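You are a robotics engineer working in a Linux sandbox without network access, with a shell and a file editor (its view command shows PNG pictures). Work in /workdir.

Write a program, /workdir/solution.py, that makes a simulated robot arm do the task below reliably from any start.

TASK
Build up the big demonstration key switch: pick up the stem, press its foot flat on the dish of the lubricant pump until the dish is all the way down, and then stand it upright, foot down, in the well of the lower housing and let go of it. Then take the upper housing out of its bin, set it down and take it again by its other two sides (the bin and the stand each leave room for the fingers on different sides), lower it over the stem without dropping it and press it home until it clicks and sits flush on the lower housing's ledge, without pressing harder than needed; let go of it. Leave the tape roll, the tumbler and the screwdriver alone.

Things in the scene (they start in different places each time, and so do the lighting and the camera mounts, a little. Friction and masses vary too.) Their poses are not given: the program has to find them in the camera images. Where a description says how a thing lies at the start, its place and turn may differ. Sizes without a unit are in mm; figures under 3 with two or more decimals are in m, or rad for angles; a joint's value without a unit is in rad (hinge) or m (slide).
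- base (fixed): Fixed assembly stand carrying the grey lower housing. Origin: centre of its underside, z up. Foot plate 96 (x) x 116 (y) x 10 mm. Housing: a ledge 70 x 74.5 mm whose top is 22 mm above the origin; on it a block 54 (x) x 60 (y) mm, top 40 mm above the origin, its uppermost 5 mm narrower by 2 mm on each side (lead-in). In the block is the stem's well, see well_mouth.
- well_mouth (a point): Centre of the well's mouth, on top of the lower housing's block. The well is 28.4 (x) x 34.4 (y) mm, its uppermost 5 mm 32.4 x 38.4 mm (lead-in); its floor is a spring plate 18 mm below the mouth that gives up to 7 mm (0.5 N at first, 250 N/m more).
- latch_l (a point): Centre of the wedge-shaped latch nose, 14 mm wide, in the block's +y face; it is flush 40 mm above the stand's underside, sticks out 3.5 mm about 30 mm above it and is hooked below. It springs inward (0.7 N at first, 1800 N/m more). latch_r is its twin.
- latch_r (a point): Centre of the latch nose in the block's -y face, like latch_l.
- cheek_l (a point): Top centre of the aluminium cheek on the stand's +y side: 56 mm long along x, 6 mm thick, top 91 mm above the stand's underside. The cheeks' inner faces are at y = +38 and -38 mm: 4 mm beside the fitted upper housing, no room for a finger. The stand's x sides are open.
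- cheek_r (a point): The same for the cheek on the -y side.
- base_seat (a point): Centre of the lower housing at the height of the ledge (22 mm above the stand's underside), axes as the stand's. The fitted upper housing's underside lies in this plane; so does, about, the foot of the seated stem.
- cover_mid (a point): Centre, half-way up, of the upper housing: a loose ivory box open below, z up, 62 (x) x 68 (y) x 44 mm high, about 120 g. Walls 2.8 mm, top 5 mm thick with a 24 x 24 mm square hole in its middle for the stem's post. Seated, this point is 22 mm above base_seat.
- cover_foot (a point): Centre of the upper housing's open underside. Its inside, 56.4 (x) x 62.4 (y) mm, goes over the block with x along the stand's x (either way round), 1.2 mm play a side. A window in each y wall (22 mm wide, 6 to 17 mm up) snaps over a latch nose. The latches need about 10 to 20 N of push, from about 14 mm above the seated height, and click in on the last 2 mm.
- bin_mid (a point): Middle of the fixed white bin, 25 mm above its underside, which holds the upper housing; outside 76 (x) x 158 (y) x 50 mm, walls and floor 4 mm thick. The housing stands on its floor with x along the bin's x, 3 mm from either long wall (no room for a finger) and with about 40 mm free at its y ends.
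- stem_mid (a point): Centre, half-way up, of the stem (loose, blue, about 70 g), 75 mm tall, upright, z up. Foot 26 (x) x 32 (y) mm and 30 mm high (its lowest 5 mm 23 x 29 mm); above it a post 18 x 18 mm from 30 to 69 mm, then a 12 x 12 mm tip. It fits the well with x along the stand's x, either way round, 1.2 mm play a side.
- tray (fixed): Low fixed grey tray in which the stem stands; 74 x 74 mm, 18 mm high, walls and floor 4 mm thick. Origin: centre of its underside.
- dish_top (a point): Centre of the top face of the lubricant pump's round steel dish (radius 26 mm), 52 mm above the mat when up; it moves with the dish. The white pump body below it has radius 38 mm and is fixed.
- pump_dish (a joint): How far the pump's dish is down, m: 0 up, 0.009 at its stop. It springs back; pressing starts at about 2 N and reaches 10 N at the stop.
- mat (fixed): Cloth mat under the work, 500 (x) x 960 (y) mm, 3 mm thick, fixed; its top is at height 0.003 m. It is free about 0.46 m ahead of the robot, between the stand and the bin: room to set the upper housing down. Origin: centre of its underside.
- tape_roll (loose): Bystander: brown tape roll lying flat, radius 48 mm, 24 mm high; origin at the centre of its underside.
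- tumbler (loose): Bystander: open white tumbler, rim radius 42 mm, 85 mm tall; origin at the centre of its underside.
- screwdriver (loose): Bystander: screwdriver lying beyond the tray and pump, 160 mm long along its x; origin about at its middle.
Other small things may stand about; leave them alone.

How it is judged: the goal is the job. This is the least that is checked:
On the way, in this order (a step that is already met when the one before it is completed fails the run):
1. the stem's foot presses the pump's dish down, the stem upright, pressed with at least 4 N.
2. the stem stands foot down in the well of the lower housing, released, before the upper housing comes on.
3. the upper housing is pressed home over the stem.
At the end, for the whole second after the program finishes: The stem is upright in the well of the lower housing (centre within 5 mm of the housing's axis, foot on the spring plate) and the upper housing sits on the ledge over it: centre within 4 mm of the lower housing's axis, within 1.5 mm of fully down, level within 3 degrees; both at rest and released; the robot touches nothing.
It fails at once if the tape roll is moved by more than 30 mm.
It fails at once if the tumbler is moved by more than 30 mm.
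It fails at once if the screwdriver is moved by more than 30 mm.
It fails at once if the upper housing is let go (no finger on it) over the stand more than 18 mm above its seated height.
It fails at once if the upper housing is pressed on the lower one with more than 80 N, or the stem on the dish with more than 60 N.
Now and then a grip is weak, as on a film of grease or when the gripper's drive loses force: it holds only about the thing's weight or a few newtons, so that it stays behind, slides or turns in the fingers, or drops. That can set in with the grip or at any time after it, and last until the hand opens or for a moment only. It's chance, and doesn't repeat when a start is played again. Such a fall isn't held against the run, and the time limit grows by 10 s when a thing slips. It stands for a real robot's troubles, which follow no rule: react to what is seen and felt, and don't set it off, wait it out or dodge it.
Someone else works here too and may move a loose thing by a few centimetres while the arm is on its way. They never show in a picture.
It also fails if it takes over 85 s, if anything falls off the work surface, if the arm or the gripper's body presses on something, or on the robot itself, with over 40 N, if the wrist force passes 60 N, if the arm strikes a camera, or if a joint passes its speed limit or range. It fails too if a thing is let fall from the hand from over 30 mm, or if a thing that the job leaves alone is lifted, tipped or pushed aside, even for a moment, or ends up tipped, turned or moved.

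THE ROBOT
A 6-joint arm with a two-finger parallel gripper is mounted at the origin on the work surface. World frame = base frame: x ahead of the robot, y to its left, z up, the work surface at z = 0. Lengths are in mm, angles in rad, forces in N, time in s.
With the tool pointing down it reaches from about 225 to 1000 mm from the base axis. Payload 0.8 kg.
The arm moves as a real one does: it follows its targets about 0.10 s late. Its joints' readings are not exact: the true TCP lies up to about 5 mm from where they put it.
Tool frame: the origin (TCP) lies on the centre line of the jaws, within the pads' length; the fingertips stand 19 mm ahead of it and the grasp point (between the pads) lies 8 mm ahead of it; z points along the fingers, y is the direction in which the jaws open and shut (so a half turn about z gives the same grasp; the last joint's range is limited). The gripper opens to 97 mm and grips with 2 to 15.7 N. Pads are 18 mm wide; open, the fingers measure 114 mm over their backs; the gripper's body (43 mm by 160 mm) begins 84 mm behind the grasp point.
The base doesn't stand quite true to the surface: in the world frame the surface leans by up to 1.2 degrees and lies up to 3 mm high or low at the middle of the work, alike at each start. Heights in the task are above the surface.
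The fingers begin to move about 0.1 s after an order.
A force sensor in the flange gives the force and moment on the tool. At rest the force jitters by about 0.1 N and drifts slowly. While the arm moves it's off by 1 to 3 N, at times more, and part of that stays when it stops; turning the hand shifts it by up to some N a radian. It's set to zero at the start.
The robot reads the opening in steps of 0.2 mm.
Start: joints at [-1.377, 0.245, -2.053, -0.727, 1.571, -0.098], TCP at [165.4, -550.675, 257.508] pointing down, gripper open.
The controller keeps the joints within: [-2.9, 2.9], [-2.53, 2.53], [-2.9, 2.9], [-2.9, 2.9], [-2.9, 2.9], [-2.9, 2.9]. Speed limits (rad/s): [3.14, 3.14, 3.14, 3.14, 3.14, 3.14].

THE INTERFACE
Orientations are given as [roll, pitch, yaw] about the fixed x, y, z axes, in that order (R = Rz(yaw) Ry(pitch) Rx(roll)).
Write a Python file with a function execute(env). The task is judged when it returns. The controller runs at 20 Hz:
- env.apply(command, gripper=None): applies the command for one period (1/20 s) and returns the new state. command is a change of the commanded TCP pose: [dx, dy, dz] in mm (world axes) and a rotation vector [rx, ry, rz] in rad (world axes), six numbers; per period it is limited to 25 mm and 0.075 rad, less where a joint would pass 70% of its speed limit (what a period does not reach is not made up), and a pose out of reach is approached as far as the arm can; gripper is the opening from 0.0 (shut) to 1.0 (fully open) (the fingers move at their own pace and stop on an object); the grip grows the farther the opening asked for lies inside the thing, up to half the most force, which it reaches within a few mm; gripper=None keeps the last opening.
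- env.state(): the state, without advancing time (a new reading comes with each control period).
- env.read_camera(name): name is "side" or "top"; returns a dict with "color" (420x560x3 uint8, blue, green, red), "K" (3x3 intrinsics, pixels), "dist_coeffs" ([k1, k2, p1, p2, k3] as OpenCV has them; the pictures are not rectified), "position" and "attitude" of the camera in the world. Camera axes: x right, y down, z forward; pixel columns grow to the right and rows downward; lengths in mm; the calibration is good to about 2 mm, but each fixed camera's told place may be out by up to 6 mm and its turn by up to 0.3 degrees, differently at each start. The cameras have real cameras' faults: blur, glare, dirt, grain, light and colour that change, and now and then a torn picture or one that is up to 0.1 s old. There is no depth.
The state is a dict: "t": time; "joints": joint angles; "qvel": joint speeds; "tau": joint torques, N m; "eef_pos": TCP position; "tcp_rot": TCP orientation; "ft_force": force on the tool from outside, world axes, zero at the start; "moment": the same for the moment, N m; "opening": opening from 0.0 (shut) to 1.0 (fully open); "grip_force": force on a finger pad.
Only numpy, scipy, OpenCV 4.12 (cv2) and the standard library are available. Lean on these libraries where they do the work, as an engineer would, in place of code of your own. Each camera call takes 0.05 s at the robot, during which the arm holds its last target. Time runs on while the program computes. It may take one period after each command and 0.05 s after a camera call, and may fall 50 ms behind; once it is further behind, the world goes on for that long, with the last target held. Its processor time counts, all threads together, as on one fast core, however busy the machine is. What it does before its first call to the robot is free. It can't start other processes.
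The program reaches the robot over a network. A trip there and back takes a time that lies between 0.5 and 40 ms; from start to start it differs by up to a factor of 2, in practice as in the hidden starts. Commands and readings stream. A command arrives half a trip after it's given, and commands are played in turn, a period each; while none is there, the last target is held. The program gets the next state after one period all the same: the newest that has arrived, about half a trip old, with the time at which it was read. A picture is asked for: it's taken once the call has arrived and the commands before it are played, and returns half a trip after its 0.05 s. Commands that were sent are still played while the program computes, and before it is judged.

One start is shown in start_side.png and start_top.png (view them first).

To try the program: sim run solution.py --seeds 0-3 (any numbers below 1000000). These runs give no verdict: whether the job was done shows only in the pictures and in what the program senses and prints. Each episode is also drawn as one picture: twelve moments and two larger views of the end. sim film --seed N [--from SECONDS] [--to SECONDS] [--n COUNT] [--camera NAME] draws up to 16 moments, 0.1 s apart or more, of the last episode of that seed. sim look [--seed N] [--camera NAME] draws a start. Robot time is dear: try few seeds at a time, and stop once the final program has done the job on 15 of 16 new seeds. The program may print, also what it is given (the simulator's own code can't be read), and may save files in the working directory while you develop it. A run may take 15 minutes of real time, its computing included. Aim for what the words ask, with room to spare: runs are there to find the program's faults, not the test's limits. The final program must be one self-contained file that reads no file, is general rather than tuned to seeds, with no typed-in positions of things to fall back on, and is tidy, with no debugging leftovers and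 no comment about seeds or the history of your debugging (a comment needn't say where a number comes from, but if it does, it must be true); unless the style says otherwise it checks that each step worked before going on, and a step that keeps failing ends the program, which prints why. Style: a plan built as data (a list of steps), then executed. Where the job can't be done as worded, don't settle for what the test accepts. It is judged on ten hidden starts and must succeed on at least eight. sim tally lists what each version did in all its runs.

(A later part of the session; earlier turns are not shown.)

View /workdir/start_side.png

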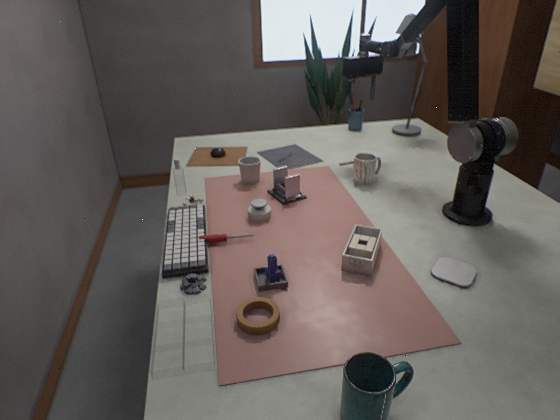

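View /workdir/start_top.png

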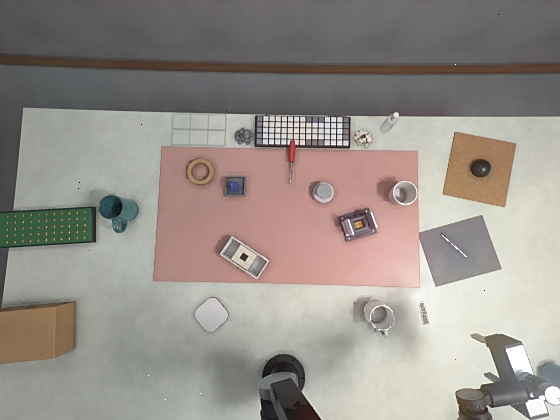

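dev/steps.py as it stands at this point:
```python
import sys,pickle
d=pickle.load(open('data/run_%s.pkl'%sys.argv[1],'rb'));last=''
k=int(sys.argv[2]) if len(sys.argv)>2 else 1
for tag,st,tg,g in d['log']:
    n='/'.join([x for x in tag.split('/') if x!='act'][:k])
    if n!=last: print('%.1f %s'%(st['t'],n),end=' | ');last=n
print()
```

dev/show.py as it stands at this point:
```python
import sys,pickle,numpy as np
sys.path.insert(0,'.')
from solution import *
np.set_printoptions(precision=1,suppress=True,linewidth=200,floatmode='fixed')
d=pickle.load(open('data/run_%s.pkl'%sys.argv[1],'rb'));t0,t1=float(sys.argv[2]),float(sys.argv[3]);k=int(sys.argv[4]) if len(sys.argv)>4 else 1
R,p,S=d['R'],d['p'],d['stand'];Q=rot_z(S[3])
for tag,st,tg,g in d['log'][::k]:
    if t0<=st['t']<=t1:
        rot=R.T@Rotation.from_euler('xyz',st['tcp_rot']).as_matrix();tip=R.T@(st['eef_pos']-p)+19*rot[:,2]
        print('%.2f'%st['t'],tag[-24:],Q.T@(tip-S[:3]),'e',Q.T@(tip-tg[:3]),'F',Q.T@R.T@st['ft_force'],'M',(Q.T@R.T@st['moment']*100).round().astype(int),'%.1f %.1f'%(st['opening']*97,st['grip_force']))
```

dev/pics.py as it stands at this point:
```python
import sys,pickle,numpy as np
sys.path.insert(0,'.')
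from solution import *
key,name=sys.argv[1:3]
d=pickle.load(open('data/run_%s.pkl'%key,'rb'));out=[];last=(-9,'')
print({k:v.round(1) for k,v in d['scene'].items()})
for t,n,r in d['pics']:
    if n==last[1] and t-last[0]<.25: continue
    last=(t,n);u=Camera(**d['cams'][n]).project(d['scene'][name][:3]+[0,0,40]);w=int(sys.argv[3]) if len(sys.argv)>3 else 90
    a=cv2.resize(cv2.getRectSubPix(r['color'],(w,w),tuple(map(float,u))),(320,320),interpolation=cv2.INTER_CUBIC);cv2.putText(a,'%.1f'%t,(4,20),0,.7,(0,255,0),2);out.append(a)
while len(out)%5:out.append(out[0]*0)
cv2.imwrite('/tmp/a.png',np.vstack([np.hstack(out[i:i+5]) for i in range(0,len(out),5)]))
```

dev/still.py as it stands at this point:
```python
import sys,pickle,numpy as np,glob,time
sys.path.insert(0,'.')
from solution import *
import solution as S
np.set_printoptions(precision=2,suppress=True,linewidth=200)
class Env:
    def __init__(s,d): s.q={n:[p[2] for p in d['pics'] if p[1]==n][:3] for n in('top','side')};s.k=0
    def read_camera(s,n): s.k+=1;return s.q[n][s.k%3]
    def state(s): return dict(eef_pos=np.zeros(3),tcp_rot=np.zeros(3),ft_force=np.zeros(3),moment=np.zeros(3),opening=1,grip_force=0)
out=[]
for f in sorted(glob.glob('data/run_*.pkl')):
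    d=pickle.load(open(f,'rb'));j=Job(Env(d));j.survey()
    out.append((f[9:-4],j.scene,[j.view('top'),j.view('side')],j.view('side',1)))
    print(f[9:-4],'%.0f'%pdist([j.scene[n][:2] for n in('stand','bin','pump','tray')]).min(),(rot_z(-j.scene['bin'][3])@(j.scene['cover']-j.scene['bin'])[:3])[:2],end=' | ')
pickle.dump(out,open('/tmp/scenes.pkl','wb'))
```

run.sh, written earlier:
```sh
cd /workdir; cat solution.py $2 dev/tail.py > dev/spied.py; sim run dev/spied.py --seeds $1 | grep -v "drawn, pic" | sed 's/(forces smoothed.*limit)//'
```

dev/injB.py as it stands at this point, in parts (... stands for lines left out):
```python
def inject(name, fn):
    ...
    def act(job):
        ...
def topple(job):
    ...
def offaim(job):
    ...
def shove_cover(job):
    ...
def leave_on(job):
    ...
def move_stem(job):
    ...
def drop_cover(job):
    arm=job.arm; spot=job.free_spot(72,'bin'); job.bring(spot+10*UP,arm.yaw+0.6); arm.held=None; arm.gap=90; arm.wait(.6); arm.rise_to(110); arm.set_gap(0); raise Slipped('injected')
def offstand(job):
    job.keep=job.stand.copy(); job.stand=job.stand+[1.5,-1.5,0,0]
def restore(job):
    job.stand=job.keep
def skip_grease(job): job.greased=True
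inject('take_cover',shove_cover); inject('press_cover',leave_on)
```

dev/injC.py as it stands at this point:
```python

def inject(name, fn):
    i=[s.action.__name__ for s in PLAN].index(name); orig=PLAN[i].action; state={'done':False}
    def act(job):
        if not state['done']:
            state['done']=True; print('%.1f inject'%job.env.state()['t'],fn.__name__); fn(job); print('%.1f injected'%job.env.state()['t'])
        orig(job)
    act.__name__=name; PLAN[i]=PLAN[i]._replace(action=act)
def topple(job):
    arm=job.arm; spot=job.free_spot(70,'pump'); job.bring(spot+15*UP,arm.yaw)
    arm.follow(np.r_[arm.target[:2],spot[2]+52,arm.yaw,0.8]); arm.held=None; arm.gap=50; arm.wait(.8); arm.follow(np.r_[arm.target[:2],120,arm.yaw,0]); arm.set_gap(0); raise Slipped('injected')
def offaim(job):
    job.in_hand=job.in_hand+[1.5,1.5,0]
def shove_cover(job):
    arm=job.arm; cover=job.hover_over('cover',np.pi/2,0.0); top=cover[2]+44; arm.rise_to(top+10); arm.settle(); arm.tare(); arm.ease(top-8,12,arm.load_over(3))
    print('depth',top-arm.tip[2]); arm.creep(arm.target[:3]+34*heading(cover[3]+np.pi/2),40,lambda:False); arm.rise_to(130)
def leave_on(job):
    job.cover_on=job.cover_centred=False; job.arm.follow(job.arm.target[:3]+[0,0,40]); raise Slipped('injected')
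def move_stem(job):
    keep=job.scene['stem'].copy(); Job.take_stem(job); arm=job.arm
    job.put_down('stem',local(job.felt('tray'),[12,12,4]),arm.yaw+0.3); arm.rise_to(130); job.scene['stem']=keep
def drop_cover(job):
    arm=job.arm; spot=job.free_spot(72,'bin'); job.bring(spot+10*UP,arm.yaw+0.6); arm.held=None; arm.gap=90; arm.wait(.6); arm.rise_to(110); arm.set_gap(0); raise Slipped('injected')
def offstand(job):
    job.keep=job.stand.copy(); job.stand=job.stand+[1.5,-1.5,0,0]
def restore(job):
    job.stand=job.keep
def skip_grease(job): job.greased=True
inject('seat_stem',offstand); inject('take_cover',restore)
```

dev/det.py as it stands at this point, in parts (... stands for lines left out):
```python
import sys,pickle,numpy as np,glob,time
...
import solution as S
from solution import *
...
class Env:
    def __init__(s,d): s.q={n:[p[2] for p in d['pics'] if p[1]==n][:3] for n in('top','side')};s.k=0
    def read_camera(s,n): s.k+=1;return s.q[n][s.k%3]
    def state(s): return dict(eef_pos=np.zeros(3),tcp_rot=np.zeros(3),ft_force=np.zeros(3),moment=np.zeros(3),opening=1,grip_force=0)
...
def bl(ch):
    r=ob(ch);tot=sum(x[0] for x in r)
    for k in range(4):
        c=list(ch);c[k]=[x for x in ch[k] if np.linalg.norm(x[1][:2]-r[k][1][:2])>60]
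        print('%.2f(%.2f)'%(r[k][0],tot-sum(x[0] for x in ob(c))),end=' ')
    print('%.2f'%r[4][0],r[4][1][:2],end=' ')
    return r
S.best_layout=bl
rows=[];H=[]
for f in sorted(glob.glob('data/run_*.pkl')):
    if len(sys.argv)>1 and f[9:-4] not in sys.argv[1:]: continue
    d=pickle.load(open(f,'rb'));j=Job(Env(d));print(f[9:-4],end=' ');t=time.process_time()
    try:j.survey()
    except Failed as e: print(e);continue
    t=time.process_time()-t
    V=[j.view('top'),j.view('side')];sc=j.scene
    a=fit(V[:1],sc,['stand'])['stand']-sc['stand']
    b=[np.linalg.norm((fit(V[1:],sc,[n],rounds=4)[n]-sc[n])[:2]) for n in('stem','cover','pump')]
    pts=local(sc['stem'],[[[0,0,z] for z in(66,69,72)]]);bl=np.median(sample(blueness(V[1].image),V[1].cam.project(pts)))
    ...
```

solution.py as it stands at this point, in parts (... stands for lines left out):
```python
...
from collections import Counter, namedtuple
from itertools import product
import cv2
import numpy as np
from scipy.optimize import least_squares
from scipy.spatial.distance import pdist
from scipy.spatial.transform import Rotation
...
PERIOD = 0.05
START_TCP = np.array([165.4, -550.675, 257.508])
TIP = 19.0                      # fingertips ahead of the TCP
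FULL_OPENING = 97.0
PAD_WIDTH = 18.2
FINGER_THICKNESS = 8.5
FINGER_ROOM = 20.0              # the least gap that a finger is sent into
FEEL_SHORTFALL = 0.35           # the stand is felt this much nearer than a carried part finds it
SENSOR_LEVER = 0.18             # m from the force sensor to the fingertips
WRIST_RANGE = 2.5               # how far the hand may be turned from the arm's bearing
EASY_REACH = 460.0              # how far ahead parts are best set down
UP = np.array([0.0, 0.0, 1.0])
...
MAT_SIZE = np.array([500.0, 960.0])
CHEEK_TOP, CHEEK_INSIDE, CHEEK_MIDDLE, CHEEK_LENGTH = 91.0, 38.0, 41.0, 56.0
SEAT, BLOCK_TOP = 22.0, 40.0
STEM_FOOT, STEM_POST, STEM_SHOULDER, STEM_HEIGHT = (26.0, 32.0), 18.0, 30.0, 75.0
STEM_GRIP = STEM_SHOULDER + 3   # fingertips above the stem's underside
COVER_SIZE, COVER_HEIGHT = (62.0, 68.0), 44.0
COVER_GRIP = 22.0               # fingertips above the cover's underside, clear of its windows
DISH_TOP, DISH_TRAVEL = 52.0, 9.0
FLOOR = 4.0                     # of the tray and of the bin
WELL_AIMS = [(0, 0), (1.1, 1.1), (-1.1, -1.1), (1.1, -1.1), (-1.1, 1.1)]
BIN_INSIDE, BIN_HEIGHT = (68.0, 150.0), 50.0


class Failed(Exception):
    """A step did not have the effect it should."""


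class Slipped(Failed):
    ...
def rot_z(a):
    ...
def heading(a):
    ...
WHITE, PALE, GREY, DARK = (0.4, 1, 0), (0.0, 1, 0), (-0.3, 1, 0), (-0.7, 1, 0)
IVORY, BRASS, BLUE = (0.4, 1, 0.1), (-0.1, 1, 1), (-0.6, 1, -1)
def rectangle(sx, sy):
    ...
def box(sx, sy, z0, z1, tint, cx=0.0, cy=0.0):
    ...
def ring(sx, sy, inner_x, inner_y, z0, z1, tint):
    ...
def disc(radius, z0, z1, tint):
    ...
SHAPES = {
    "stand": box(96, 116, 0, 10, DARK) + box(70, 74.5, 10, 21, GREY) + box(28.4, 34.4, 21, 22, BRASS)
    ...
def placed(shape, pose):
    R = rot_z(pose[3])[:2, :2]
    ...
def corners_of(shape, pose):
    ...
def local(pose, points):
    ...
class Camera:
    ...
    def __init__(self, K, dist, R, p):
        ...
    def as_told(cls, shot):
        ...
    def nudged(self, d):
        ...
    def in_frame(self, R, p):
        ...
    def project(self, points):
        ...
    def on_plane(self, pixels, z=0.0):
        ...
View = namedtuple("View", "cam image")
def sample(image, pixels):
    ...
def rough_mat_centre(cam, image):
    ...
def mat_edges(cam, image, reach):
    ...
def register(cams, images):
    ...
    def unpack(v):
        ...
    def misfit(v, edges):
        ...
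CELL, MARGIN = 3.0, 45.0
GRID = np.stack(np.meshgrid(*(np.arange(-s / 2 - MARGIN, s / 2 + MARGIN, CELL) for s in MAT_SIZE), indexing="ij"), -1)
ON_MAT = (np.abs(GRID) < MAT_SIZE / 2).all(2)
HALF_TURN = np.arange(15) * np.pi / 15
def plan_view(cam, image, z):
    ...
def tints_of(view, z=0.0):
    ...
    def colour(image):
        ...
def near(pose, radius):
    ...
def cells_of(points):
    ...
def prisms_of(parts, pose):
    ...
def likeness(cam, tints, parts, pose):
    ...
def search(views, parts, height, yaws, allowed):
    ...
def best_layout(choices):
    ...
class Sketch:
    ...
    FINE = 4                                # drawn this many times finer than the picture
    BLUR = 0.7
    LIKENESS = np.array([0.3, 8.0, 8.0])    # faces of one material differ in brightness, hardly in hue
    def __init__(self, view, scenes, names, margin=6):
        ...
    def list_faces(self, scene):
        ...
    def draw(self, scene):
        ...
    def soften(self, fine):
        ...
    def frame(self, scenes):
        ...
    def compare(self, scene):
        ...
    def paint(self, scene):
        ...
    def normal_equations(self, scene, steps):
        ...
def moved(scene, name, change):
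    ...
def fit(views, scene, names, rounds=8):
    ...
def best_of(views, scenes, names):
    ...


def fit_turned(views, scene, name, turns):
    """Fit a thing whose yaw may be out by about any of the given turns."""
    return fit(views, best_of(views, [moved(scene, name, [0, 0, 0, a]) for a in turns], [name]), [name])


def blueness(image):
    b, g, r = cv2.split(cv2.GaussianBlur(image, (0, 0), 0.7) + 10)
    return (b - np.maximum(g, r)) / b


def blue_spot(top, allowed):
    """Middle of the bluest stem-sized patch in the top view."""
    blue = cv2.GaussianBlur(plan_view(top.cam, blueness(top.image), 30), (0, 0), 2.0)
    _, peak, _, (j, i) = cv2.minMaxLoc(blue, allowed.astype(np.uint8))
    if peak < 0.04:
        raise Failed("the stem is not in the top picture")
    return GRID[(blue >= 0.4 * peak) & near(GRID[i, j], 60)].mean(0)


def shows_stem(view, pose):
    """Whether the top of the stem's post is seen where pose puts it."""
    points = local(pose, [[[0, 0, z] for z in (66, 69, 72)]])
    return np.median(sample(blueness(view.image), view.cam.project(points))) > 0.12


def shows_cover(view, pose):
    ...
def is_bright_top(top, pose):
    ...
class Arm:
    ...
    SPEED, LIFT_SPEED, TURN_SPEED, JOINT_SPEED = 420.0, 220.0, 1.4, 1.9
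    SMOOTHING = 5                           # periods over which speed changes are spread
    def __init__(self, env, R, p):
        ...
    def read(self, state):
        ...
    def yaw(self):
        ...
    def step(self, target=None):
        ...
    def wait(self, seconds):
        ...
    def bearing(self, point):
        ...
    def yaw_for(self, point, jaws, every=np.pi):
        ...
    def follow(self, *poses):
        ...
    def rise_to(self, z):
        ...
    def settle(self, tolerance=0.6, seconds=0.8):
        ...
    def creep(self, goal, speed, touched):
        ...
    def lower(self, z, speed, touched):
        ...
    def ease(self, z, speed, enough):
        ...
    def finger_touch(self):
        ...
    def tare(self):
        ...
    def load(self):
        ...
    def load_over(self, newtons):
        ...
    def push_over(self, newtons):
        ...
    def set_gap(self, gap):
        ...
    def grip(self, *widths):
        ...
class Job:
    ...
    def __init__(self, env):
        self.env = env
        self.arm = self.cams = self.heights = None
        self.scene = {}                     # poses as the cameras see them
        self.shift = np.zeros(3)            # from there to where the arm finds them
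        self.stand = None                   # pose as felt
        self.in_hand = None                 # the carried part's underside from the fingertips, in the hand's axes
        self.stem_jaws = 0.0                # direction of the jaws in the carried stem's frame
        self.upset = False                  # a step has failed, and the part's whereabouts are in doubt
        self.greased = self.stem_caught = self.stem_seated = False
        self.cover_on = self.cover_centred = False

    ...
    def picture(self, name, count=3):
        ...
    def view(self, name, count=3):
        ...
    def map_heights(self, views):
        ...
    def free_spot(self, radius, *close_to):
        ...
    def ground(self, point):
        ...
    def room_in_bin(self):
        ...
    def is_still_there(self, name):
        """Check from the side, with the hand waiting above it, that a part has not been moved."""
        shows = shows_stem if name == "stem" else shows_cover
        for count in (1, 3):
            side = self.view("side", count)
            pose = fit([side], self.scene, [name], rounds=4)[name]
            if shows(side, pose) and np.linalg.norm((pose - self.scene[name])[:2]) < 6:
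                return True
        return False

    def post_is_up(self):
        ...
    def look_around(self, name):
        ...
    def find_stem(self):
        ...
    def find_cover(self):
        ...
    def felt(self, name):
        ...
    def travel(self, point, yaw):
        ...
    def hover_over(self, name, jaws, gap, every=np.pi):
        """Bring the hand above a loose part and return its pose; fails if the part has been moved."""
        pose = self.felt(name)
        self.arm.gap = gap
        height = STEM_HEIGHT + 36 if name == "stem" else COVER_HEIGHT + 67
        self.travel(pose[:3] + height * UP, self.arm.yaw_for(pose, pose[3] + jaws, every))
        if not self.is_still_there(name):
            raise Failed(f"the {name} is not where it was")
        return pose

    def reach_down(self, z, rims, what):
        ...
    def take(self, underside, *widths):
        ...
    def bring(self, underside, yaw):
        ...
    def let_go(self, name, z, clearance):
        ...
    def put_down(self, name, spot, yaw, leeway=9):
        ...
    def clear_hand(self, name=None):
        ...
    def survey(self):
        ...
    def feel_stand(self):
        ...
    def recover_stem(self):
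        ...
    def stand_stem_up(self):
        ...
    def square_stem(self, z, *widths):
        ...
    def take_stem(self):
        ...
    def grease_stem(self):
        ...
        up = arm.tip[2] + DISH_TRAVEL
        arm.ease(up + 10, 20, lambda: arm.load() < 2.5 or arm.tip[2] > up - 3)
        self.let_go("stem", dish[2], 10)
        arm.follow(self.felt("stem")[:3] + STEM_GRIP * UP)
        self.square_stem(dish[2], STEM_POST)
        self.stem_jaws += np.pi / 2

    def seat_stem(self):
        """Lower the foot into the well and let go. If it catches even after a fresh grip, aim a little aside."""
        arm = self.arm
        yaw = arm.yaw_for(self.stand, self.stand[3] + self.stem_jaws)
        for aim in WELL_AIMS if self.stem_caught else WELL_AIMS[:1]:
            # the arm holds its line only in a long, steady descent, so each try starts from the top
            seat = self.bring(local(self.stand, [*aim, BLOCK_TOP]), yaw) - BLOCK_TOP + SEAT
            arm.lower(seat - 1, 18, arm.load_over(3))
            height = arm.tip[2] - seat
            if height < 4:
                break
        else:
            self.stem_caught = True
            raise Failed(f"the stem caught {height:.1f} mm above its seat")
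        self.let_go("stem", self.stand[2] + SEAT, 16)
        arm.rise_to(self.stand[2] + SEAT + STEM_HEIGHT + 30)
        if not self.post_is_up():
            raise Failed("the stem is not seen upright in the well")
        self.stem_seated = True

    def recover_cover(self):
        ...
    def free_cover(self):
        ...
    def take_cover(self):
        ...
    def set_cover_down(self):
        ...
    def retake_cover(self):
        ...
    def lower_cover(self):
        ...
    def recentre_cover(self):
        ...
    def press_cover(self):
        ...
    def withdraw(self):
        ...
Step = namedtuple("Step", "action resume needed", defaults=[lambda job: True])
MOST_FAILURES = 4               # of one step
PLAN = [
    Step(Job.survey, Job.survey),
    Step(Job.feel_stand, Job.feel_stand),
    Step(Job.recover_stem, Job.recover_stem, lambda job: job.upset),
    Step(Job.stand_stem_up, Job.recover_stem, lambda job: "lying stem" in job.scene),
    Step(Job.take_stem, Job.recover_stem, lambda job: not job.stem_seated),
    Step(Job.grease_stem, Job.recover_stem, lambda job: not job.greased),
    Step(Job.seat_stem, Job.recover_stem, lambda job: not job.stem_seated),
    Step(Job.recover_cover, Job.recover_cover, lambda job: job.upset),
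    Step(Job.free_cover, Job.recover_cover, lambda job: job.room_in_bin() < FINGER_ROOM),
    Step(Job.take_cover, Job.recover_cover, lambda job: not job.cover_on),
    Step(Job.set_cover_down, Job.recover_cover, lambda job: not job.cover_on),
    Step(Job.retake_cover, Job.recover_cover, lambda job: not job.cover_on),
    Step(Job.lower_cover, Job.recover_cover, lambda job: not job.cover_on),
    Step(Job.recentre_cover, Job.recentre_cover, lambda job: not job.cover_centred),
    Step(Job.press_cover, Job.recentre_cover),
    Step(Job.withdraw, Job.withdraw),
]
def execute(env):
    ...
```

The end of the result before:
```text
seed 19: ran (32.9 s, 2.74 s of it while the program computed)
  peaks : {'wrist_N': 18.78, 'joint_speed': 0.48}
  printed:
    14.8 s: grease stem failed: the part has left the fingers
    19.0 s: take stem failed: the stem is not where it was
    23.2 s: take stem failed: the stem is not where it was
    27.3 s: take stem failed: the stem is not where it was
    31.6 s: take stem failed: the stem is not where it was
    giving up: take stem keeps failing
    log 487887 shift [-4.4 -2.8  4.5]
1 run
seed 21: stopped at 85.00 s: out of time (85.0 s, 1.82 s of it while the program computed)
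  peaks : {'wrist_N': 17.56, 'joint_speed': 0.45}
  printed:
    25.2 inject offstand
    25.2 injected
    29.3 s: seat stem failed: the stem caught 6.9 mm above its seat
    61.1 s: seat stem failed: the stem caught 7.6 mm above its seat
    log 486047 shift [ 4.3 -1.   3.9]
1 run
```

```bash
cd /workdir && python3 dev/steps.py 487887 2; python3 dev/show.py 487887 13.8 15.6 2; python3 dev/pics.py 487887 tray 80; python3 dev/steps.py 486047 2;  python3 dev/show.py 486047 44 61.2 1 | awk '$6+0<72 || $5+0<72' | grep -E "creep" | awk 'NR%3==0' | cut -c1-130
```

View /tmp/a.png

```text
1.3 feel_stand/travel | 2.7 feel_stand/rise_to | 3.1 feel_stand/creep | 3.8 feel_stand/follow | 4.1 feel_stand/set_gap | 4.8 feel_stand/follow | 5.1 feel_stand/tare | 5.3 feel_stand/set_gap | 5.7 feel_stand/wait | 6.0 feel_stand/follow | 6.3 feel_stand/set_gap | 6.7 feel_stand/lower | 7.7 take_stem/hover_over | 8.7 take_stem/reach_down | 11.3 take_stem/square_stem | 14.5 grease_stem/bring | 14.9 recover_stem/clear_hand | 15.8 recover_stem/find_stem | 17.8 take_stem/hover_over | 19.0 recover_stem/clear_hand | 19.9 recover_stem/find_stem | 21.9 take_stem/hover_over | 23.2 recover_stem/clear_hand | 24.1 recover_stem/find_stem | 26.1 take_stem/hover_over | 27.3 recover_stem/clear_hand | 28.2 recover_stem/find_stem | 30.3 take_stem/hover_over | 
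13.88 /square_stem/take/settle [163.5 175.0  35.9] e [ 0.0  0.4 -1.1] F [-1.6 -0.3 -0.7] M [ 0 -2  1] 52.0 0.0
13.97 m/take/grip/set_gap/wait [163.6 175.1  36.6] e [ 0.2  0.5 -0.4] F [-1.9 -0.6 -0.6] M [ 1 -2  1] 52.0 0.0
14.07 m/take/grip/set_gap/wait [163.7 175.1  37.0] e [ 0.2  0.5 -0.0] F [-1.8 -0.4 -0.4] M [ 0 -2  2] 48.7 0.0
14.18 e_stem/take/grip/set_gap [163.7 175.1  37.1] e [0.3 0.5 0.1] F [-1.7 -0.4 -0.8] M [ 0 -3  1] 35.9 0.0
14.28 e_stem/take/grip/set_gap [163.5 175.1  37.0] e [0.0 0.5 0.0] F [-1.2 -0.2 -0.9] M [ 0 -3  0] 21.3 0.0
14.38 e_stem/take/grip/set_gap [163.2 175.1  37.0] e [-0.2  0.5 -0.0] F [-1.3 -0.2 -0.6] M [ 3 -7  1] 18.0 7.8
14.47 stem/bring/travel/follow [163.2 175.1  37.0] e [-0.3  0.5 -2.2] F [-1.1 -0.0  0.2] M [  3 -11   1] 18.0 7.8
14.57 stem/bring/travel/follow [162.3 174.9  39.3] e [ -1.1   0.3 -10.5] F [-1.5 -0.6 -1.9] M [-4 -4  1] 18.0 2.8
14.68 stem/bring/travel/follow [161.3 174.7  49.9] e [ -2.2   0.1 -19.2] F [-1.2  0.2 -1.5] M [-4 -4  1] 18.0 2.7
14.78 stem/bring/travel/follow [159.4 174.4  68.1] e [ -4.1  -0.2 -22.3] F [-1.4 -1.1  0.7] M [-1 -4  1] 18.0 2.7
14.88 ver_stem/clear_hand/wait [158.1 174.3  89.0] e [ -5.3  -0.3 -12.2] F [-1.4 -1.2  1.2] M [-1 -1  0] 4.2 0.0
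14.97 ver_stem/clear_hand/wait [160.6 175.0 101.3] e [-2.8  0.4  0.2] F [-1.5  0.3  0.8] M [ 0 -4  1] 0.6 0.0
15.07 ver_stem/clear_hand/wait [161.0 175.0 101.8] e [-2.5  0.5  0.6] F [-1.2 -0.3 -0.8] M [ 0 -3  1] 0.6 0.0
15.18 /clear_hand/set_gap/wait [161.8 175.2 102.3] e [-1.7  0.7  1.2] F [-1.9 -0.2 -1.2] M [ 0 -3  1] 0.6 0.0
15.28 /clear_hand/set_gap/wait [162.6 175.3 102.9] e [-0.8  0.7  1.7] F [-1.4 -0.5 -0.6] M [ 0 -2  0] 3.6 0.0
15.38 _stem/clear_hand/set_gap [163.3 174.9 103.3] e [-0.2  0.3  2.1] F [-1.3 -0.4 -0.0] M [ 0 -1  1] 9.8 0.0
15.47 r_stem/clear_hand/follow [163.3 174.7 103.2] e [-0.2  0.1 -4.2] F [-1.6 -0.4 -0.9] M [ 1 -2  1] 10.6 0.0
15.57 r_stem/clear_hand/follow [161.7 174.1 104.2] e [ -1.8  -0.5 -17.6] F [-1.2 -0.5 -1.8] M [ 0 -1  2] 10.6 0.0
{'stand': array([-149.5, -161.9,    0. ,    2.7]), 'bin': array([-48.8, 184. ,   0. ,   2.7]), 'cover': array([-49.1, 183.5,   4. ,   2.7]), 'pump': array([104.6,  88.7,   0. ,   0. ]), 'tray': array([ 79.8, -64.5,   0. ,   1.5]), 'stem': array([ 72.2, -74.9,   4. ,  -0.1])}
1.6 feel_stand/travel | 3.9 feel_stand/rise_to | 4.3 feel_stand/creep | 5.2 feel_stand/follow | 5.5 feel_stand/set_gap | 6.2 feel_stand/follow | 6.5 feel_stand/tare | 6.7 feel_stand/set_gap | 7.2 feel_stand/wait | 7.4 feel_stand/follow | 7.8 feel_stand/set_gap | 8.1 feel_stand/lower | 9.2 take_stem/hover_over | 10.3 take_stem/reach_down | 12.9 take_stem/square_stem | 16.0 grease_stem/bring | 18.3 grease_stem/ease | 20.4 grease_stem/wait | 20.7 grease_stem/ease | 21.7 grease_stem/let_go | 21.9 grease_stem/follow | 22.2 grease_stem/square_stem | 25.3 seat_stem/bring | 28.0 seat_stem/lower | 29.3 recover_stem/clear_hand | 36.2 recover_stem/find_stem | 37.8 take_stem/hover_over | 38.8 take_stem/reach_down | 41.4 take_stem/square_stem | 44.6 seat_stem/bring | 47.1 seat_stem/lower | 48.3 seat_stem/bring | 50.4 seat_stem/lower | 51.4 seat_stem/bring | 53.4 seat_stem/lower | 54.7 seat_stem/bring | 56.8 seat_stem/lower | 57.8 seat_stem/bring | 59.8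 seat_stem/lower | 61.1 recover_stem/clear_hand | 67.8 recover_stem/find_stem | 69.5 take_stem/hover_over | 70.4 take_stem/reach_down | 73.1 take_stem/square_stem | 76.5 seat_stem/bring | 79.0 seat_stem/lower | 80.3 seat_stem/bring | 82.3 seat_stem/lower | 83.6 seat_stem/bring | 
46.07 t_stem/bring/lower/creep [ -2.2   0.7 147.7] e [-1.9  0.7  7.8] F [-2.4  0.3 -0.7] M [ 0 -3  2] 18.0 7.8
46.22 t_stem/bring/lower/creep [  1.2   1.8 138.3] e [1.5 1.8 8.4] F [-1.6  1.4 -0.4] M [-1 -3  1] 18.0 7.8
46.37 t_stem/bring/lower/creep [  1.4   1.3 127.3] e [1.7 1.3 7.5] F [-1.6  0.7 -0.3] M [ 1 -1  2] 18.0 7.8
46.52 t_stem/bring/lower/creep [  0.4   0.5 116.1] e [0.7 0.5 6.3] F [-1.2  0.3 -0.8] M [ 0 -2  2] 18.0 7.8
46.67 t_stem/bring/lower/creep [  0.1   0.1 105.7] e [0.4 0.1 6.0] F [-1.6  1.1 -0.4] M [ 0 -4  3] 18.0 7.8
46.82 t_stem/bring/lower/creep [ 0.0 -0.1 95.5] e [ 0.3 -0.1  5.9] F [-1.1  0.0 -0.1] M [-1 -2  2] 18.0 7.8
46.97 t_stem/bring/lower/creep [-0.0 -0.3 85.5] e [ 0.3 -0.3  2.5] F [-1.2  0.7 -0.4] M [ 1 -4  1] 18.0 7.8
47.12 ct/seat_stem/lower/creep [-0.3 -0.4 81.9] e [ 0.1 -0.4  0.7] F [-1.3  0.6 -0.2] M [ 0 -4  2] 18.0 7.8
47.27 ct/seat_stem/lower/creep [ 0.4 -0.1 80.6] e [ 0.7 -0.1  2.1] F [-1.1  0.3 -0.2] M [ 0 -3  2] 18.0 7.8
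47.42 ct/seat_stem/lower/creep [ 0.0 -0.3 77.6] e [ 0.3 -0.3  1.7] F [-1.2  0.3 -0.7] M [ 0 -4  2] 18.0 7.8
47.57 ct/seat_stem/lower/creep [-0.0 -0.4 74.8] e [ 0.3 -0.4  1.5] F [-1.4 -0.1 -0.9] M [ 1 -4  2] 18.0 7.8
47.72 ct/seat_stem/lower/creep [ 0.0 -0.4 72.2] e [ 0.3 -0.4  1.5] F [-1.6  0.5  0.0] M [ 0 -3  2] 18.0 7.8
47.87 ct/seat_stem/lower/creep [ 0.1 -0.4 69.5] e [ 0.4 -0.4  1.5] F [-1.1  0.6  0.1] M [ 1 -1  1] 18.0 7.8
48.02 ct/seat_stem/lower/creep [ 0.1 -0.4 66.9] e [ 0.4 -0.4  1.5] F [-2.0  0.3 -0.7] M [ 0 -4  3] 18.0 7.8
48.17 ct/seat_stem/lower/creep [ 0.1 -0.5 64.2] e [ 0.4 -0.5  1.5] F [-1.5  0.1 -0.9] M [ 1 -4  2] 18.0 7.8
49.27 t_stem/bring/lower/creep [  0.0   0.5 147.7] e [-0.8 -0.6  1.1] F [-1.2  0.7 -0.4] M [ 0 -5  1] 18.0 7.8
49.42 t_stem/bring/lower/creep [  2.7   2.2 148.2] e [ 1.9  1.1 11.7] F [-1.6 -0.1 -0.3] M [ 1 -4  3] 18.0 7.8
49.57 t_stem/bring/lower/creep [  4.2   3.0 138.2] e [ 3.4  1.9 11.7] F [-1.4  0.4  0.6] M [ 1 -3  2] 18.0 7.8
49.72 t_stem/bring/lower/creep [  2.3   1.6 124.3] e [1.5 0.5 7.9] F [-2.2  0.4  0.4] M [ 1 -2  3] 18.0 7.8
49.87 t_stem/bring/lower/creep [  1.6   1.0 112.9] e [ 0.8 -0.1  6.5] F [-0.8 -0.1 -0.6] M [ 0 -3  2] 18.0 7.8
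50.02 t_stem/bring/lower/creep [  1.4   0.8 102.4] e [ 0.6 -0.3  6.1] F [-1.5  0.8 -1.0] M [-1 -4  1] 18.0 7.8
50.17 t_stem/bring/lower/creep [ 1.4  0.6 92.2] e [ 0.6 -0.5  5.9] F [-1.3  0.4 -0.2] M [-1 -4  1] 18.0 7.8
50.32 t_stem/bring/lower/creep [ 0.9  0.3 82.9] e [ 0.1 -0.8 -0.0] F [-1.4  1.0 -1.2] M [ 0 -2  2] 18.0 7.8
50.47 ct/seat_stem/lower/creep [ 1.3  0.5 81.7] e [ 0.5 -0.6  1.5] F [-2.1  1.1 -0.3] M [ 0 -3  2] 18.0 7.8
50.62 ct/seat_stem/lower/creep [ 1.7  1.0 79.8] e [ 0.9 -0.1  2.2] F [-1.3  0.7  0.2] M [ 1 -4  3] 18.0 7.8
50.77 ct/seat_stem/lower/creep [ 0.8  1.0 76.6] e [ 0.0 -0.1  1.6] F [-1.6  0.9 -0.4] M [ 0 -3  2] 18.0 7.8
50.92 ct/seat_stem/lower/creep [ 0.8  1.1 73.9] e [-0.0  0.0  1.5] F [-1.3  0.1  0.0] M [ 1 -2  2] 18.0 7.8
51.07 ct/seat_stem/lower/creep [ 0.8  1.2 71.3] e [-0.0  0.1  1.5] F [-1.5  0.3 -0.6] M [ 0 -2  2] 18.0 7.8
51.22 ct/seat_stem/lower/creep [ 0.8  1.2 68.6] e [-0.0  0.1  1.5] F [-1.8  0.2 -0.4] M [ 0 -4  3] 18.0 7.8
52.32 t_stem/bring/lower/creep [ -3.1  -0.1 148.2] e [-1.7  1.0  1.7] F [-1.3  1.1 -0.3] M [ 0 -4  0] 18.0 7.8
52.47 t_stem/bring/lower/creep [ -0.5   1.5 148.4] e [ 0.9  2.6 11.9] F [-1.1  0.9 -0.6] M [ 1 -1  0] 18.0 7.8
52.62 t_stem/bring/lower/creep [  0.5   1.8 137.7] e [ 1.9  2.9 11.2] F [ 0.1 -0.2 -0.2] M [ 1 -1  2] 18.0 7.8
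52.77 t_stem/bring/lower/creep [ -0.6  -0.1 124.0] e [0.8 1.0 7.6] F [-1.4  0.1  0.0] M [ 0 -3  2] 18.0 7.8
52.92 t_stem/bring/lower/creep [ -1.0  -0.8 112.8] e [0.4 0.3 6.4] F [-1.2  0.3  0.2] M [ 0 -3  2] 18.0 7.8
53.07 t_stem/bring/lower/creep [ -1.1  -1.0 102.4] e [0.3 0.1 6.0] F [-1.7 -0.1 -0.0] M [ 1 -2  2] 18.0 7.8
53.22 t_stem/bring/lower/creep [-1.2 -1.2 92.2] e [ 0.2 -0.1  5.9] F [-1.8  1.0 -0.2] M [ 1 -3  2] 18.0 7.8
53.37 t_stem/bring/lower/creep [-1.6 -1.6 82.9] e [-0.2 -0.5 -0.1] F [-1.7  0.1 -1.0] M [ 0 -3  2] 18.0 7.8
53.52 ct/seat_stem/lower/creep [-1.1 -1.3 81.7] e [ 0.3 -0.2  1.5] F [-1.2  0.6 -0.5] M [ 0 -3  1] 18.0 7.8
53.67 ct/seat_stem/lower/creep [-0.7 -1.0 79.8] e [0.7 0.1 2.2] F [-1.8  0.9 -0.2] M [ 0 -3  1] 18.0 7.8
53.82 ct/seat_stem/lower/creep [-1.2 -1.4 76.6] e [ 0.2 -0.3  1.6] F [-1.9  0.5 -0.6] M [ 0 -4  2] 18.0 7.8
53.97 ct/seat_stem/lower/creep [-1.2 -1.4 73.9] e [ 0.2 -0.3  1.5] F [-1.6  0.5 -0.8] M [-1 -4  2] 18.0 7.8
54.12 ct/seat_stem/lower/creep [-1.1 -1.4 71.3] e [ 0.3 -0.3  1.5] F [-1.6  0.7 -0.5] M [-1 -3  1] 18.0 7.8
54.27 ct/seat_stem/lower/creep [-1.1 -1.4 68.6] e [ 0.3 -0.3  1.5] F [-1.5  0.0 -1.1] M [ 0 -4  2] 18.0 7.8
54.42 ct/seat_stem/lower/creep [-1.1 -1.5 66.0] e [ 0.3 -0.4  1.5] F [-0.8  0.7 -0.2] M [ 1 -1  0] 18.0 7.8
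54.57 ct/seat_stem/lower/creep [-1.1 -1.5 63.4] e [ 0.3 -0.4  1.5] F [-1.6  0.1 -0.7] M [ 0 -3  1] 18.0 7.8
55.67 t_stem/bring/lower/creep [ -0.5  -1.1 147.6] e [-1.3 -0.0  1.0] F [-2.1  1.0 -0.3] M [ 1 -5  3] 18.0 7.8
55.82 t_stem/bring/lower/creep [  2.5   0.2 148.2] e [ 1.7  1.3 11.7] F [-2.1  0.6  0.4] M [ 0 -5  2] 18.0 7.8
55.97 t_stem/bring/lower/creep [  4.1   0.9 138.1] e [ 3.3  2.0 11.7] F [-0.9  0.8 -0.4] M [ 0 -5  3] 18.0 7.8
56.12 t_stem/bring/lower/creep [  2.2  -0.5 124.3] e [1.4 0.6 7.8] F [-2.3  0.6 -1.0] M [ 0 -3  2] 18.0 7.8
56.27 t_stem/bring/lower/creep [  1.5  -1.0 112.9] e [0.7 0.1 6.5] F [-1.8  1.2 -0.5] M [-1 -4  1] 18.0 7.8
56.42 t_stem/bring/lower/creep [  1.3  -1.2 102.4] e [ 0.5 -0.1  6.1] F [-1.1  0.5  0.6] M [ 2 -2  2] 18.0 7.8
56.57 t_stem/bring/lower/creep [ 1.2 -1.4 92.2] e [ 0.4 -0.3  5.9] F [-0.8  0.3 -1.2] M [-1 -4  0] 18.0 7.8
56.72 t_stem/bring/lower/creep [ 0.8 -1.8 82.9] e [ 0.0 -0.7 -0.0] F [-1.0 -0.4 -0.5] M [ 1 -1  2] 18.0 7.8
56.87 ct/seat_stem/lower/creep [ 1.2 -1.5 81.7] e [ 0.4 -0.4  1.5] F [-1.5  0.4 -0.8] M [-1 -5  2] 18.0 7.8
57.02 ct/seat_stem/lower/creep [ 1.6 -1.2 79.8] e [ 0.8 -0.1  2.2] F [-1.4  0.7 -0.4] M [ 1 -4  2] 18.0 7.8
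57.17 ct/seat_stem/lower/creep [ 1.1 -1.6 76.6] e [ 0.3 -0.5  1.6] F [-2.0  0.5 -0.4] M [-1 -2  1] 18.0 7.8
57.32 ct/seat_stem/lower/creep [ 1.2 -1.6 73.9] e [ 0.4 -0.5  1.5] F [-1.2  0.4 -0.2] M [ 1 -3  1] 18.0 7.8
57.47 ct/seat_stem/lower/creep [ 1.2 -1.6 71.3] e [ 0.4 -0.5  1.5] F [-1.0  0.7 -0.4] M [ 0 -3  1] 18.0 7.8
57.62 ct/seat_stem/lower/creep [ 1.2 -1.6 68.6] e [ 0.4 -0.5  1.5] F [-1.7  0.8 -0.1] M [ 0 -4  1] 18.0 7.8
58.72 t_stem/bring/lower/creep [ -2.0   0.4 148.1] e [-0.6 -0.7  1.5] F [-1.6  0.5 -0.4] M [ 0 -7  2] 18.0 7.8
58.87 t_stem/bring/lower/creep [  0.5   2.4 148.4] e [ 1.9  1.3 11.9] F [-1.6  0.6  0.5] M [ 1 -3  2] 18.0 7.8
59.02 t_stem/bring/lower/creep [  1.8   3.2 138.1] e [ 3.2  2.1 11.7] F [-1.5  1.1 -1.2] M [ 0 -2 -1] 18.0 7.8
59.17 t_stem/bring/lower/creep [ -0.2   1.9 124.3] e [1.2 0.8 7.8] F [-0.6 -0.1 -1.0] M [ 1 -1  1] 18.0 7.8
59.32 t_stem/bring/lower/creep [ -0.9   1.5 112.9] e [0.5 0.4 6.5] F [-1.8  0.3 -0.8] M [-1 -4  2] 18.0 7.8
59.47 t_stem/bring/lower/creep [ -1.1   1.3 102.4] e [0.3 0.2 6.1] F [-1.2  0.4 -0.2] M [ 0 -2  1] 18.0 7.8
59.62 t_stem/bring/lower/creep [-1.3  1.2 92.2] e [0.1 0.1 5.9] F [-2.1  1.2  0.1] M [ 1 -1  0] 18.0 7.8
59.77 t_stem/bring/lower/creep [-1.7  0.8 82.9] e [-0.3 -0.3 -0.0] F [-1.2  0.3 -1.3] M [ 0 -2  2] 18.0 7.8
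59.92 ct/seat_stem/lower/creep [-1.3  1.1 81.7] e [ 0.1 -0.0  1.4] F [-1.7  0.6  0.1] M [ 1 -3  1] 18.0 7.8
60.07 ct/seat_stem/lower/creep [-0.9  1.4 79.8] e [0.5 0.3 2.1] F [-1.3  0.8  0.3] M [ 1 -4  1] 18.0 7.8
60.22 ct/seat_stem/lower/creep [-1.4  1.0 76.6] e [ 0.0 -0.1  1.6] F [-1.6  0.3 -0.5] M [ 0 -3  1] 18.0 7.8
60.37 ct/seat_stem/lower/creep [-1.3  1.0 73.9] e [ 0.1 -0.1  1.5] F [-1.1  0.0  0.1] M [ 1 -2  1] 18.0 7.8
60.52 ct/seat_stem/lower/creep [-1.3  1.0 71.3] e [ 0.1 -0.1  1.5] F [-1.3  0.9 -0.8] M [-1 -4  1] 18.0 7.8
60.67 ct/seat_stem/lower/creep [-1.3  0.9 68.6] e [ 0.1 -0.2  1.5] F [-1.3  0.8 -0.2] M [-2 -4  0] 18.0 7.8
60.82 ct/seat_stem/lower/creep [-1.5  1.2 66.0] e [-0.1  0.1  1.5] F [-0.8  1.0 -0.2] M [ 0 -2  1] 18.0 7.8
60.97 ct/seat_stem/lower/creep [-1.5  1.3 63.4] e [-0.1  0.2  1.5] F [-1.2  0.5 -0.3] M [ 0 -2  2] 18.0 7.8
```

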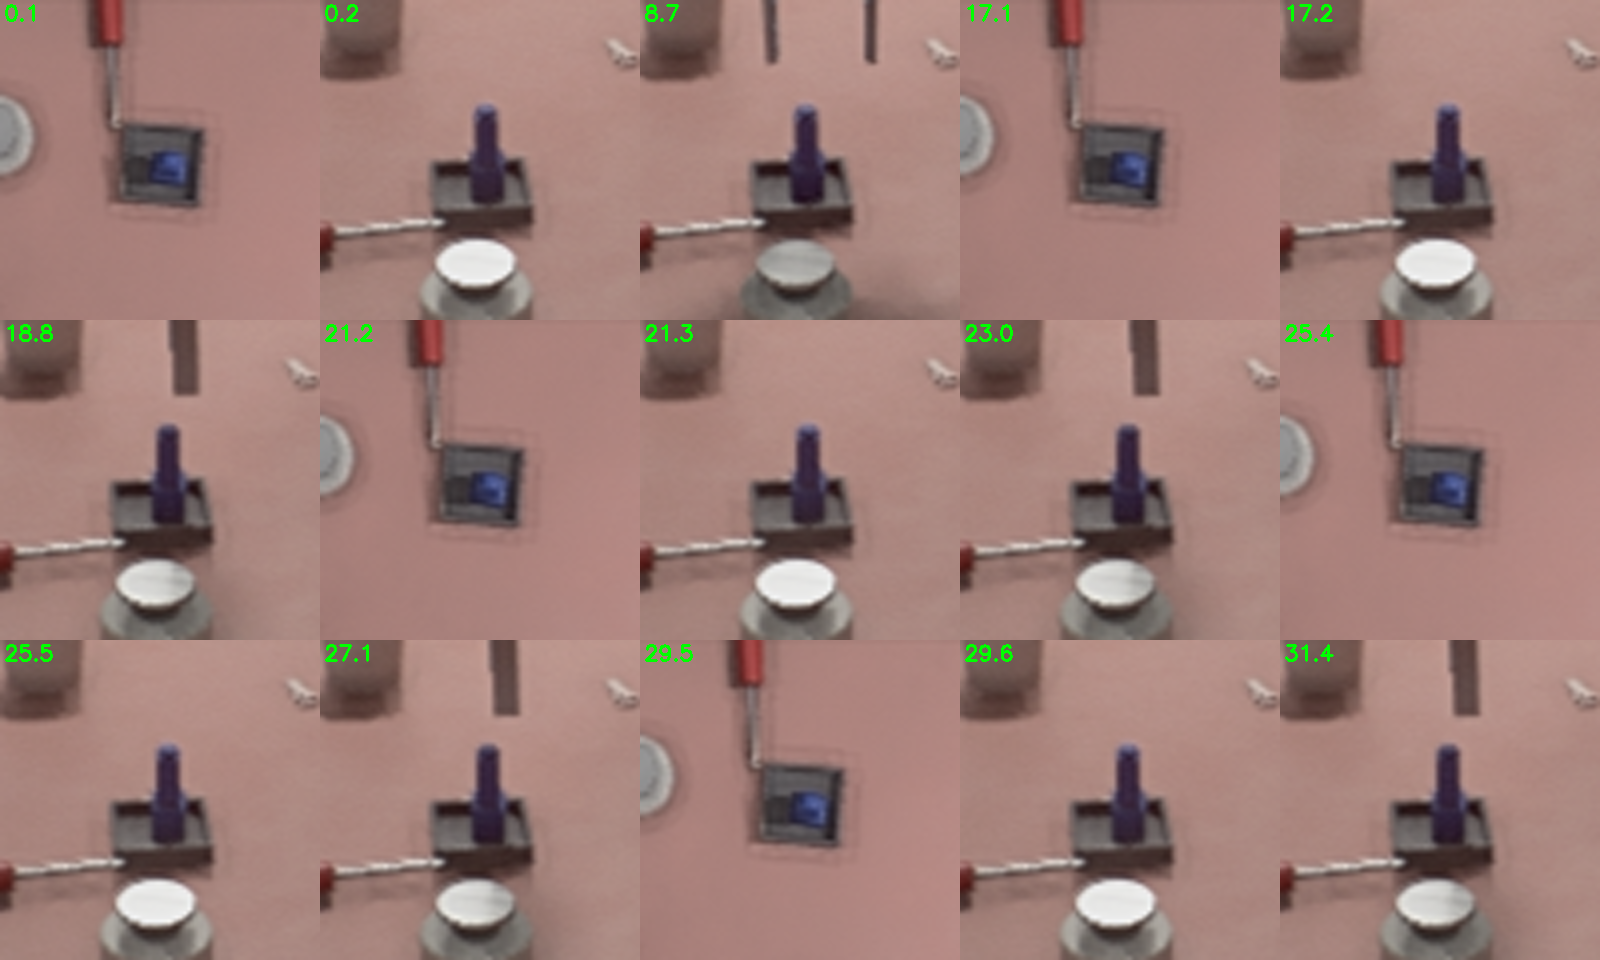

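```bash
cd /workdir && OPENBLAS_NUM_THREADS=1 python3 dev/still.py >/dev/null; cat > dev/blue.py <<'E'
import sys,pickle,numpy as np
sys.path.insert(0,'.')
from solution import *
np.set_printoptions(precision=2,suppress=True,linewidth=200)
D=pickle.load(open('/tmp/scenes.pkl','rb'))
def f(v,pose):
    b,g,r=cv2.split(cv2.GaussianBlur(v.image,(0,0),.7)+10);px=v.cam.project(local(pose,[[[0,0,z] for z in(66,69,72)]]))
    return [np.median(sample(m,px)) for m in((b-np.maximum(g,r))/b,(b-g)/b,(b-(g+r)/2)/b)]
T=[];F=[];W=[];P=[]
for k,sc,V,s1 in D:
    T.append(f(s1,fit([s1],sc,['stem'],rounds=4)['stem']))
    W.append(f(s1,sc['stand']+[0,0,22,0]))
    for d in ([18,0],[-18,0],[0,-30]): F.append(f(s1,sc['stem']+[*d,0,0]))
    d=pickle.load(open('data/run_%s.pkl'%k,'rb'))
    if d.get('log') and 'cams' in d:
        for key in('seat_stem/rise_to','withdraw'):
            ts=[st['t'] for tag,st,_,_ in d['log'] if key in tag]
            if ts:
                im=[r['color'] for t,n,r in d['pics'] if n=='side' and ts[-1]<t<ts[-1]+.5]
                if im: P.append(f(View(s1.cam,np.median(im,0).astype(np.float32)),sc['stand']+[0,0,22,0]))
for n,A in(('tray',T),('post',P),('off',F),('empty well',W)): print(n,len(A),np.percentile(A,[0,5,50,95,100],axis=0).T.round(2).tolist())
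print(np.array([(fit([s1],sc,['stem'],rounds=4)['stem']-sc['stem'])[:2] for k,sc,V,s1 in D]).__abs__().max(0))
d=pickle.load(open('data/run_487887.pkl','rb'))
for t,n,r in d['pics']:
    if n=='side' and t>18:
        v=View(Camera(**d['cams'][n]),r['color'].astype(np.float32));p=fit([v],d['scene'],['stem'],rounds=4)['stem'];print(round(t,1),(p-d['scene']['stem'])[:2],np.array(f(v,p)))
E
OPENBLAS_NUM_THREADS=1 python3 dev/blue.py
```

```text
tray 62 [[0.13, 0.26, 0.37, 0.44, 0.47], [0.19, 0.28, 0.37, 0.44, 0.47], [0.18, 0.28, 0.41, 0.5, 0.55]]
post 27 [[0.21, 0.21, 0.33, 0.4, 0.41], [0.21, 0.21, 0.33, 0.4, 0.41], [0.22, 0.24, 0.38, 0.46, 0.47]]
off 186 [[-0.67, -0.48, -0.36, -0.14, 0.04], [-0.21, -0.13, -0.07, 0.01, 0.08], [-0.44, -0.29, -0.22, -0.07, 0.06]]
empty well 62 [[-0.66, -0.4, -0.18, -0.06, -0.01], [-0.28, -0.13, -0.05, 0.01, 0.04], [-0.47, -0.25, -0.12, -0.02, -0.01]]
[1.   4.73]
18.8 [-0.54  3.09] [0.09 0.3  0.2 ]
18.9 [-0.33  3.96] [0.06 0.3  0.18]
18.9 [-0.2   3.88] [0.06 0.31 0.18]
19.0 [-0.36  3.61] [0.04 0.3  0.17]
21.3 [-0.56  2.5 ] [0.15 0.29 0.21]
21.4 [-0.59  2.72] [0.15 0.3  0.21]
21.4 [-0.57  2.36] [0.15 0.29 0.21]
23.0 [-0.65  2.98] [0.08 0.3  0.2 ]
23.1 [-0.37  3.84] [0.06 0.31 0.19]
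23.1 [-0.34  3.53] [0.06 0.31 0.18]
23.2 [-0.41  3.25] [0.06 0.31 0.19]
25.5 [-0.62  2.53] [0.14 0.29 0.21]
25.6 [-0.57  2.05] [0.15 0.29 0.22]
25.6 [-0.52  2.18] [0.15 0.29 0.21]
27.1 [-0.54  3.22] [0.08 0.29 0.19]
27.2 [-0.31  3.83] [0.06 0.31 0.19]
27.2 [-0.36  3.93] [0.06 0.3  0.18]
27.3 [-0.34  3.39] [0.06 0.31 0.19]
29.6 [-0.56  2.63] [0.15 0.3  0.22]
29.7 [-0.48  2.27] [0.15 0.29 0.21]
29.8 [-0.57  2.06] [0.14 0.29 0.21]
31.4 [-0.56  2.98] [0.09 0.3  0.2 ]
31.4 [-0.59  2.84] [0.05 0.3  0.17]
31.5 [-0.3   3.98] [0.06 0.31 0.19]
31.6 [-0.41  3.17] [0.06 0.31 0.18]
```

```bash
cd /workdir && python3 - <<'E'
s=open('solution.py').read()
def rep(a,b,n=1):
    global s
    assert s.count(a)==n,(a,s.count(a))
    s=s.replace(a,b)
rep('''def blueness(image):
    b, g, r = cv2.split(cv2.GaussianBlur(image, (0, 0), 0.7) + 10)
    return (b - np.maximum(g, r)) / b


''','')
rep('''    blue = cv2.GaussianBlur(plan_view(top.cam, blueness(top.image), 30), (0, 0), 2.0)
''','''    b, g, r = cv2.split(cv2.GaussianBlur(top.image, (0, 0), 0.7) + 10)
    blue = cv2.GaussianBlur(plan_view(top.cam, (b - np.maximum(g, r)) / b, 30), (0, 0), 2.0)
''')
rep('''is seen where pose puts it."""
    points = local(pose, [[[0, 0, z] for z in (66, 69, 72)]])
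    return np.median(sample(blueness(view.image), view.cam.project(points))) > 0.12
''','''is seen where pose puts it. Light off the mat may turn it purple."""
    points = local(pose, [[[0, 0, z] for z in (66, 69, 72)]])
    b, g, _ = sample(cv2.GaussianBlur(view.image, (0, 0), 0.7) + 10, view.cam.project(points))[0].T
    return np.median((b - g) / b) > 0.13
''')
rep("[:2]) < 6:","[:2]) < 7:")
rep('''            raise Failed(f"the {name} is not where it was")
''','''            confirmed = np.linalg.norm(pose[:2] - self.doubted) < 4     # both cameras found it here again
            self.doubted = pose[:2]
            if not confirmed:
                raise Failed(f"the {name} is not where it was")
''')
rep('''        self.upset = False      ''','''        self.doubted = np.full(2, np.inf)   # the last place at which the side view missed a part
        self.upset = False      ''')
rep("self.greased = self.stem_caught = self.stem_seated = False\n        self.cover_on","self.greased = self.stem_seated = self.cover_on")
rep("WELL_AIMS = [(0, 0), (1.1, 1.1), (-1.1, -1.1), (1.1, -1.1), (-1.1, 1.1)]\n","")
a=s.index("    def seat_stem");b=s.index('        self.let_go("stem", self.stand[2] + SEAT, 16)')
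s=s[:a]+'''    def lower_stem(self):
        """Lower the foot into the well in one long descent, which holds its line; returns how far short it stops."""
        arm = self.arm
        yaw = arm.yaw_for(self.stand, self.stand[3] + self.stem_jaws)
        seat = self.bring(local(self.stand, [0, 0, BLOCK_TOP]), yaw) - BLOCK_TOP + SEAT
        arm.lower(seat - 1, 18, arm.load_over(3))
        return arm.tip[2] - seat

    def feel_well(self):
        """Touch the well's four walls with the foot's narrow end, and correct the stem's place in the hand."""
        arm = self.arm
        middle = np.r_[arm.target[:2], arm.tip[2] + 3]
        arm.follow(middle)
        arm.settle(0.4)
        arm.tare()
        for axis in (1, 0):
            for sign in (1, -1):
                way = sign * rot_z(arm.yaw)[:, axis]
                touch = arm.creep(middle + 9 * way, 5, lambda: (arm.unloaded - arm.contact) @ way > 0.5)
                if touch is None:
                    raise Failed("the well's wall was not felt")
                self.in_hand[axis] -= sign * (touch - middle) @ way / 2
                arm.follow(middle)
                arm.settle(0.3, 1.0)

    def seat_stem(self):
        """Stand the stem in the well and let go. If it catches on the last step, feel for the middle and try again."""
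        arm = self.arm
        height = self.lower_stem()
        if 4 < height < 11:
            print(f"the stem caught {height:.1f} mm above its seat; feeling for the well's middle")
            self.feel_well()
            height = self.lower_stem()
        if height > 4:
            raise Failed(f"the stem caught {height:.1f} mm above its seat")
'''+s[b:]
open('solution.py','w').write(s)
E
cat >> dev/injlib.py <<'E'
_fw=Job.feel_well
def fw(job):
    b=job.in_hand.copy();_fw(job);print('correction in stand frame',(rot_z(job.arm.yaw-job.stand[3])@(b-job.in_hand)).round(2),'%.1f'%job.env.state()['t'])
Job.feel_well=fw
E
(cat dev/injlib.py; echo "inject('take_cover',shove_cover); inject('press_cover',leave_on)") > dev/injB.py
(cat dev/injlib.py; echo "inject('seat_stem',offstand); inject('take_cover',restore)") > dev/injC.py
sed -i 's/bl=np.median(sample(blueness(V\[1\].image),V\[1\].cam.project(pts)))/bl=0/' dev/det.py
sh dev/run.sh 19 dev/injB.py; sh dev/run.sh 21,22 dev/injC.py
```

```text
seed 19: ran (52.08 s, 2.91 s of it while the program computed)
  peaks : {'wrist_N': 18.78, 'joint_speed': 0.48}
  printed:
    29.7 inject shove_cover
    depth 6.952282638766398
    35.3 injected
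    35.8 s: take cover failed: the cover is not where it was
    45.2 s: free cover failed: the cover is not seen standing upright
    46.7 s: recover cover failed: the cover is not seen standing upright
    48.0 s: recover cover failed: the cover is not seen standing upright
    49.4 s: recover cover failed: the cover is not seen standing upright
    50.7 s: recover cover failed: the cover is not seen standing upright
    giving up: recover cover keeps failing
    log 487887 shift [-4.4 -2.8  4.5]
1 run
seed 21: ran (86.67 s, 2.5 s of it while the program computed)
  peaks : {'wrist_N': 17.55, 'joint_speed': 0.63}
  printed:
    26.0 inject offstand
    26.0 injected
    26.4 s: seat stem failed: the part has left the fingers
    36.8 s: seat stem failed: the part has left the fingers
    the stem caught 7.0 mm above its seat; feeling for the well's middle
    correction in stand frame [-2.02 -0.28  0.  ] 59.6
    64.4 inject restore
    64.4 injected
    85.3 s: the switch is assembled
    log 486047 shift [ 4.3 -1.   3.9]
seed 22: ran (63.68 s, 1.07 s of it while the program computed)
  peaks : {'wrist_N': 19.26, 'joint_speed': 0.44}
  printed:
    24.5 inject offstand
    24.5 injected
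    the stem caught 8.2 mm above its seat; feeling for the well's middle
    correction in stand frame [-1.86  2.07  0.  ] 36.1
    41.0 inject restore
    41.0 injected
    62.4 s: the switch is assembled
    log 458562 shift [ 5.3 -0.4  3.2]
2 run
```

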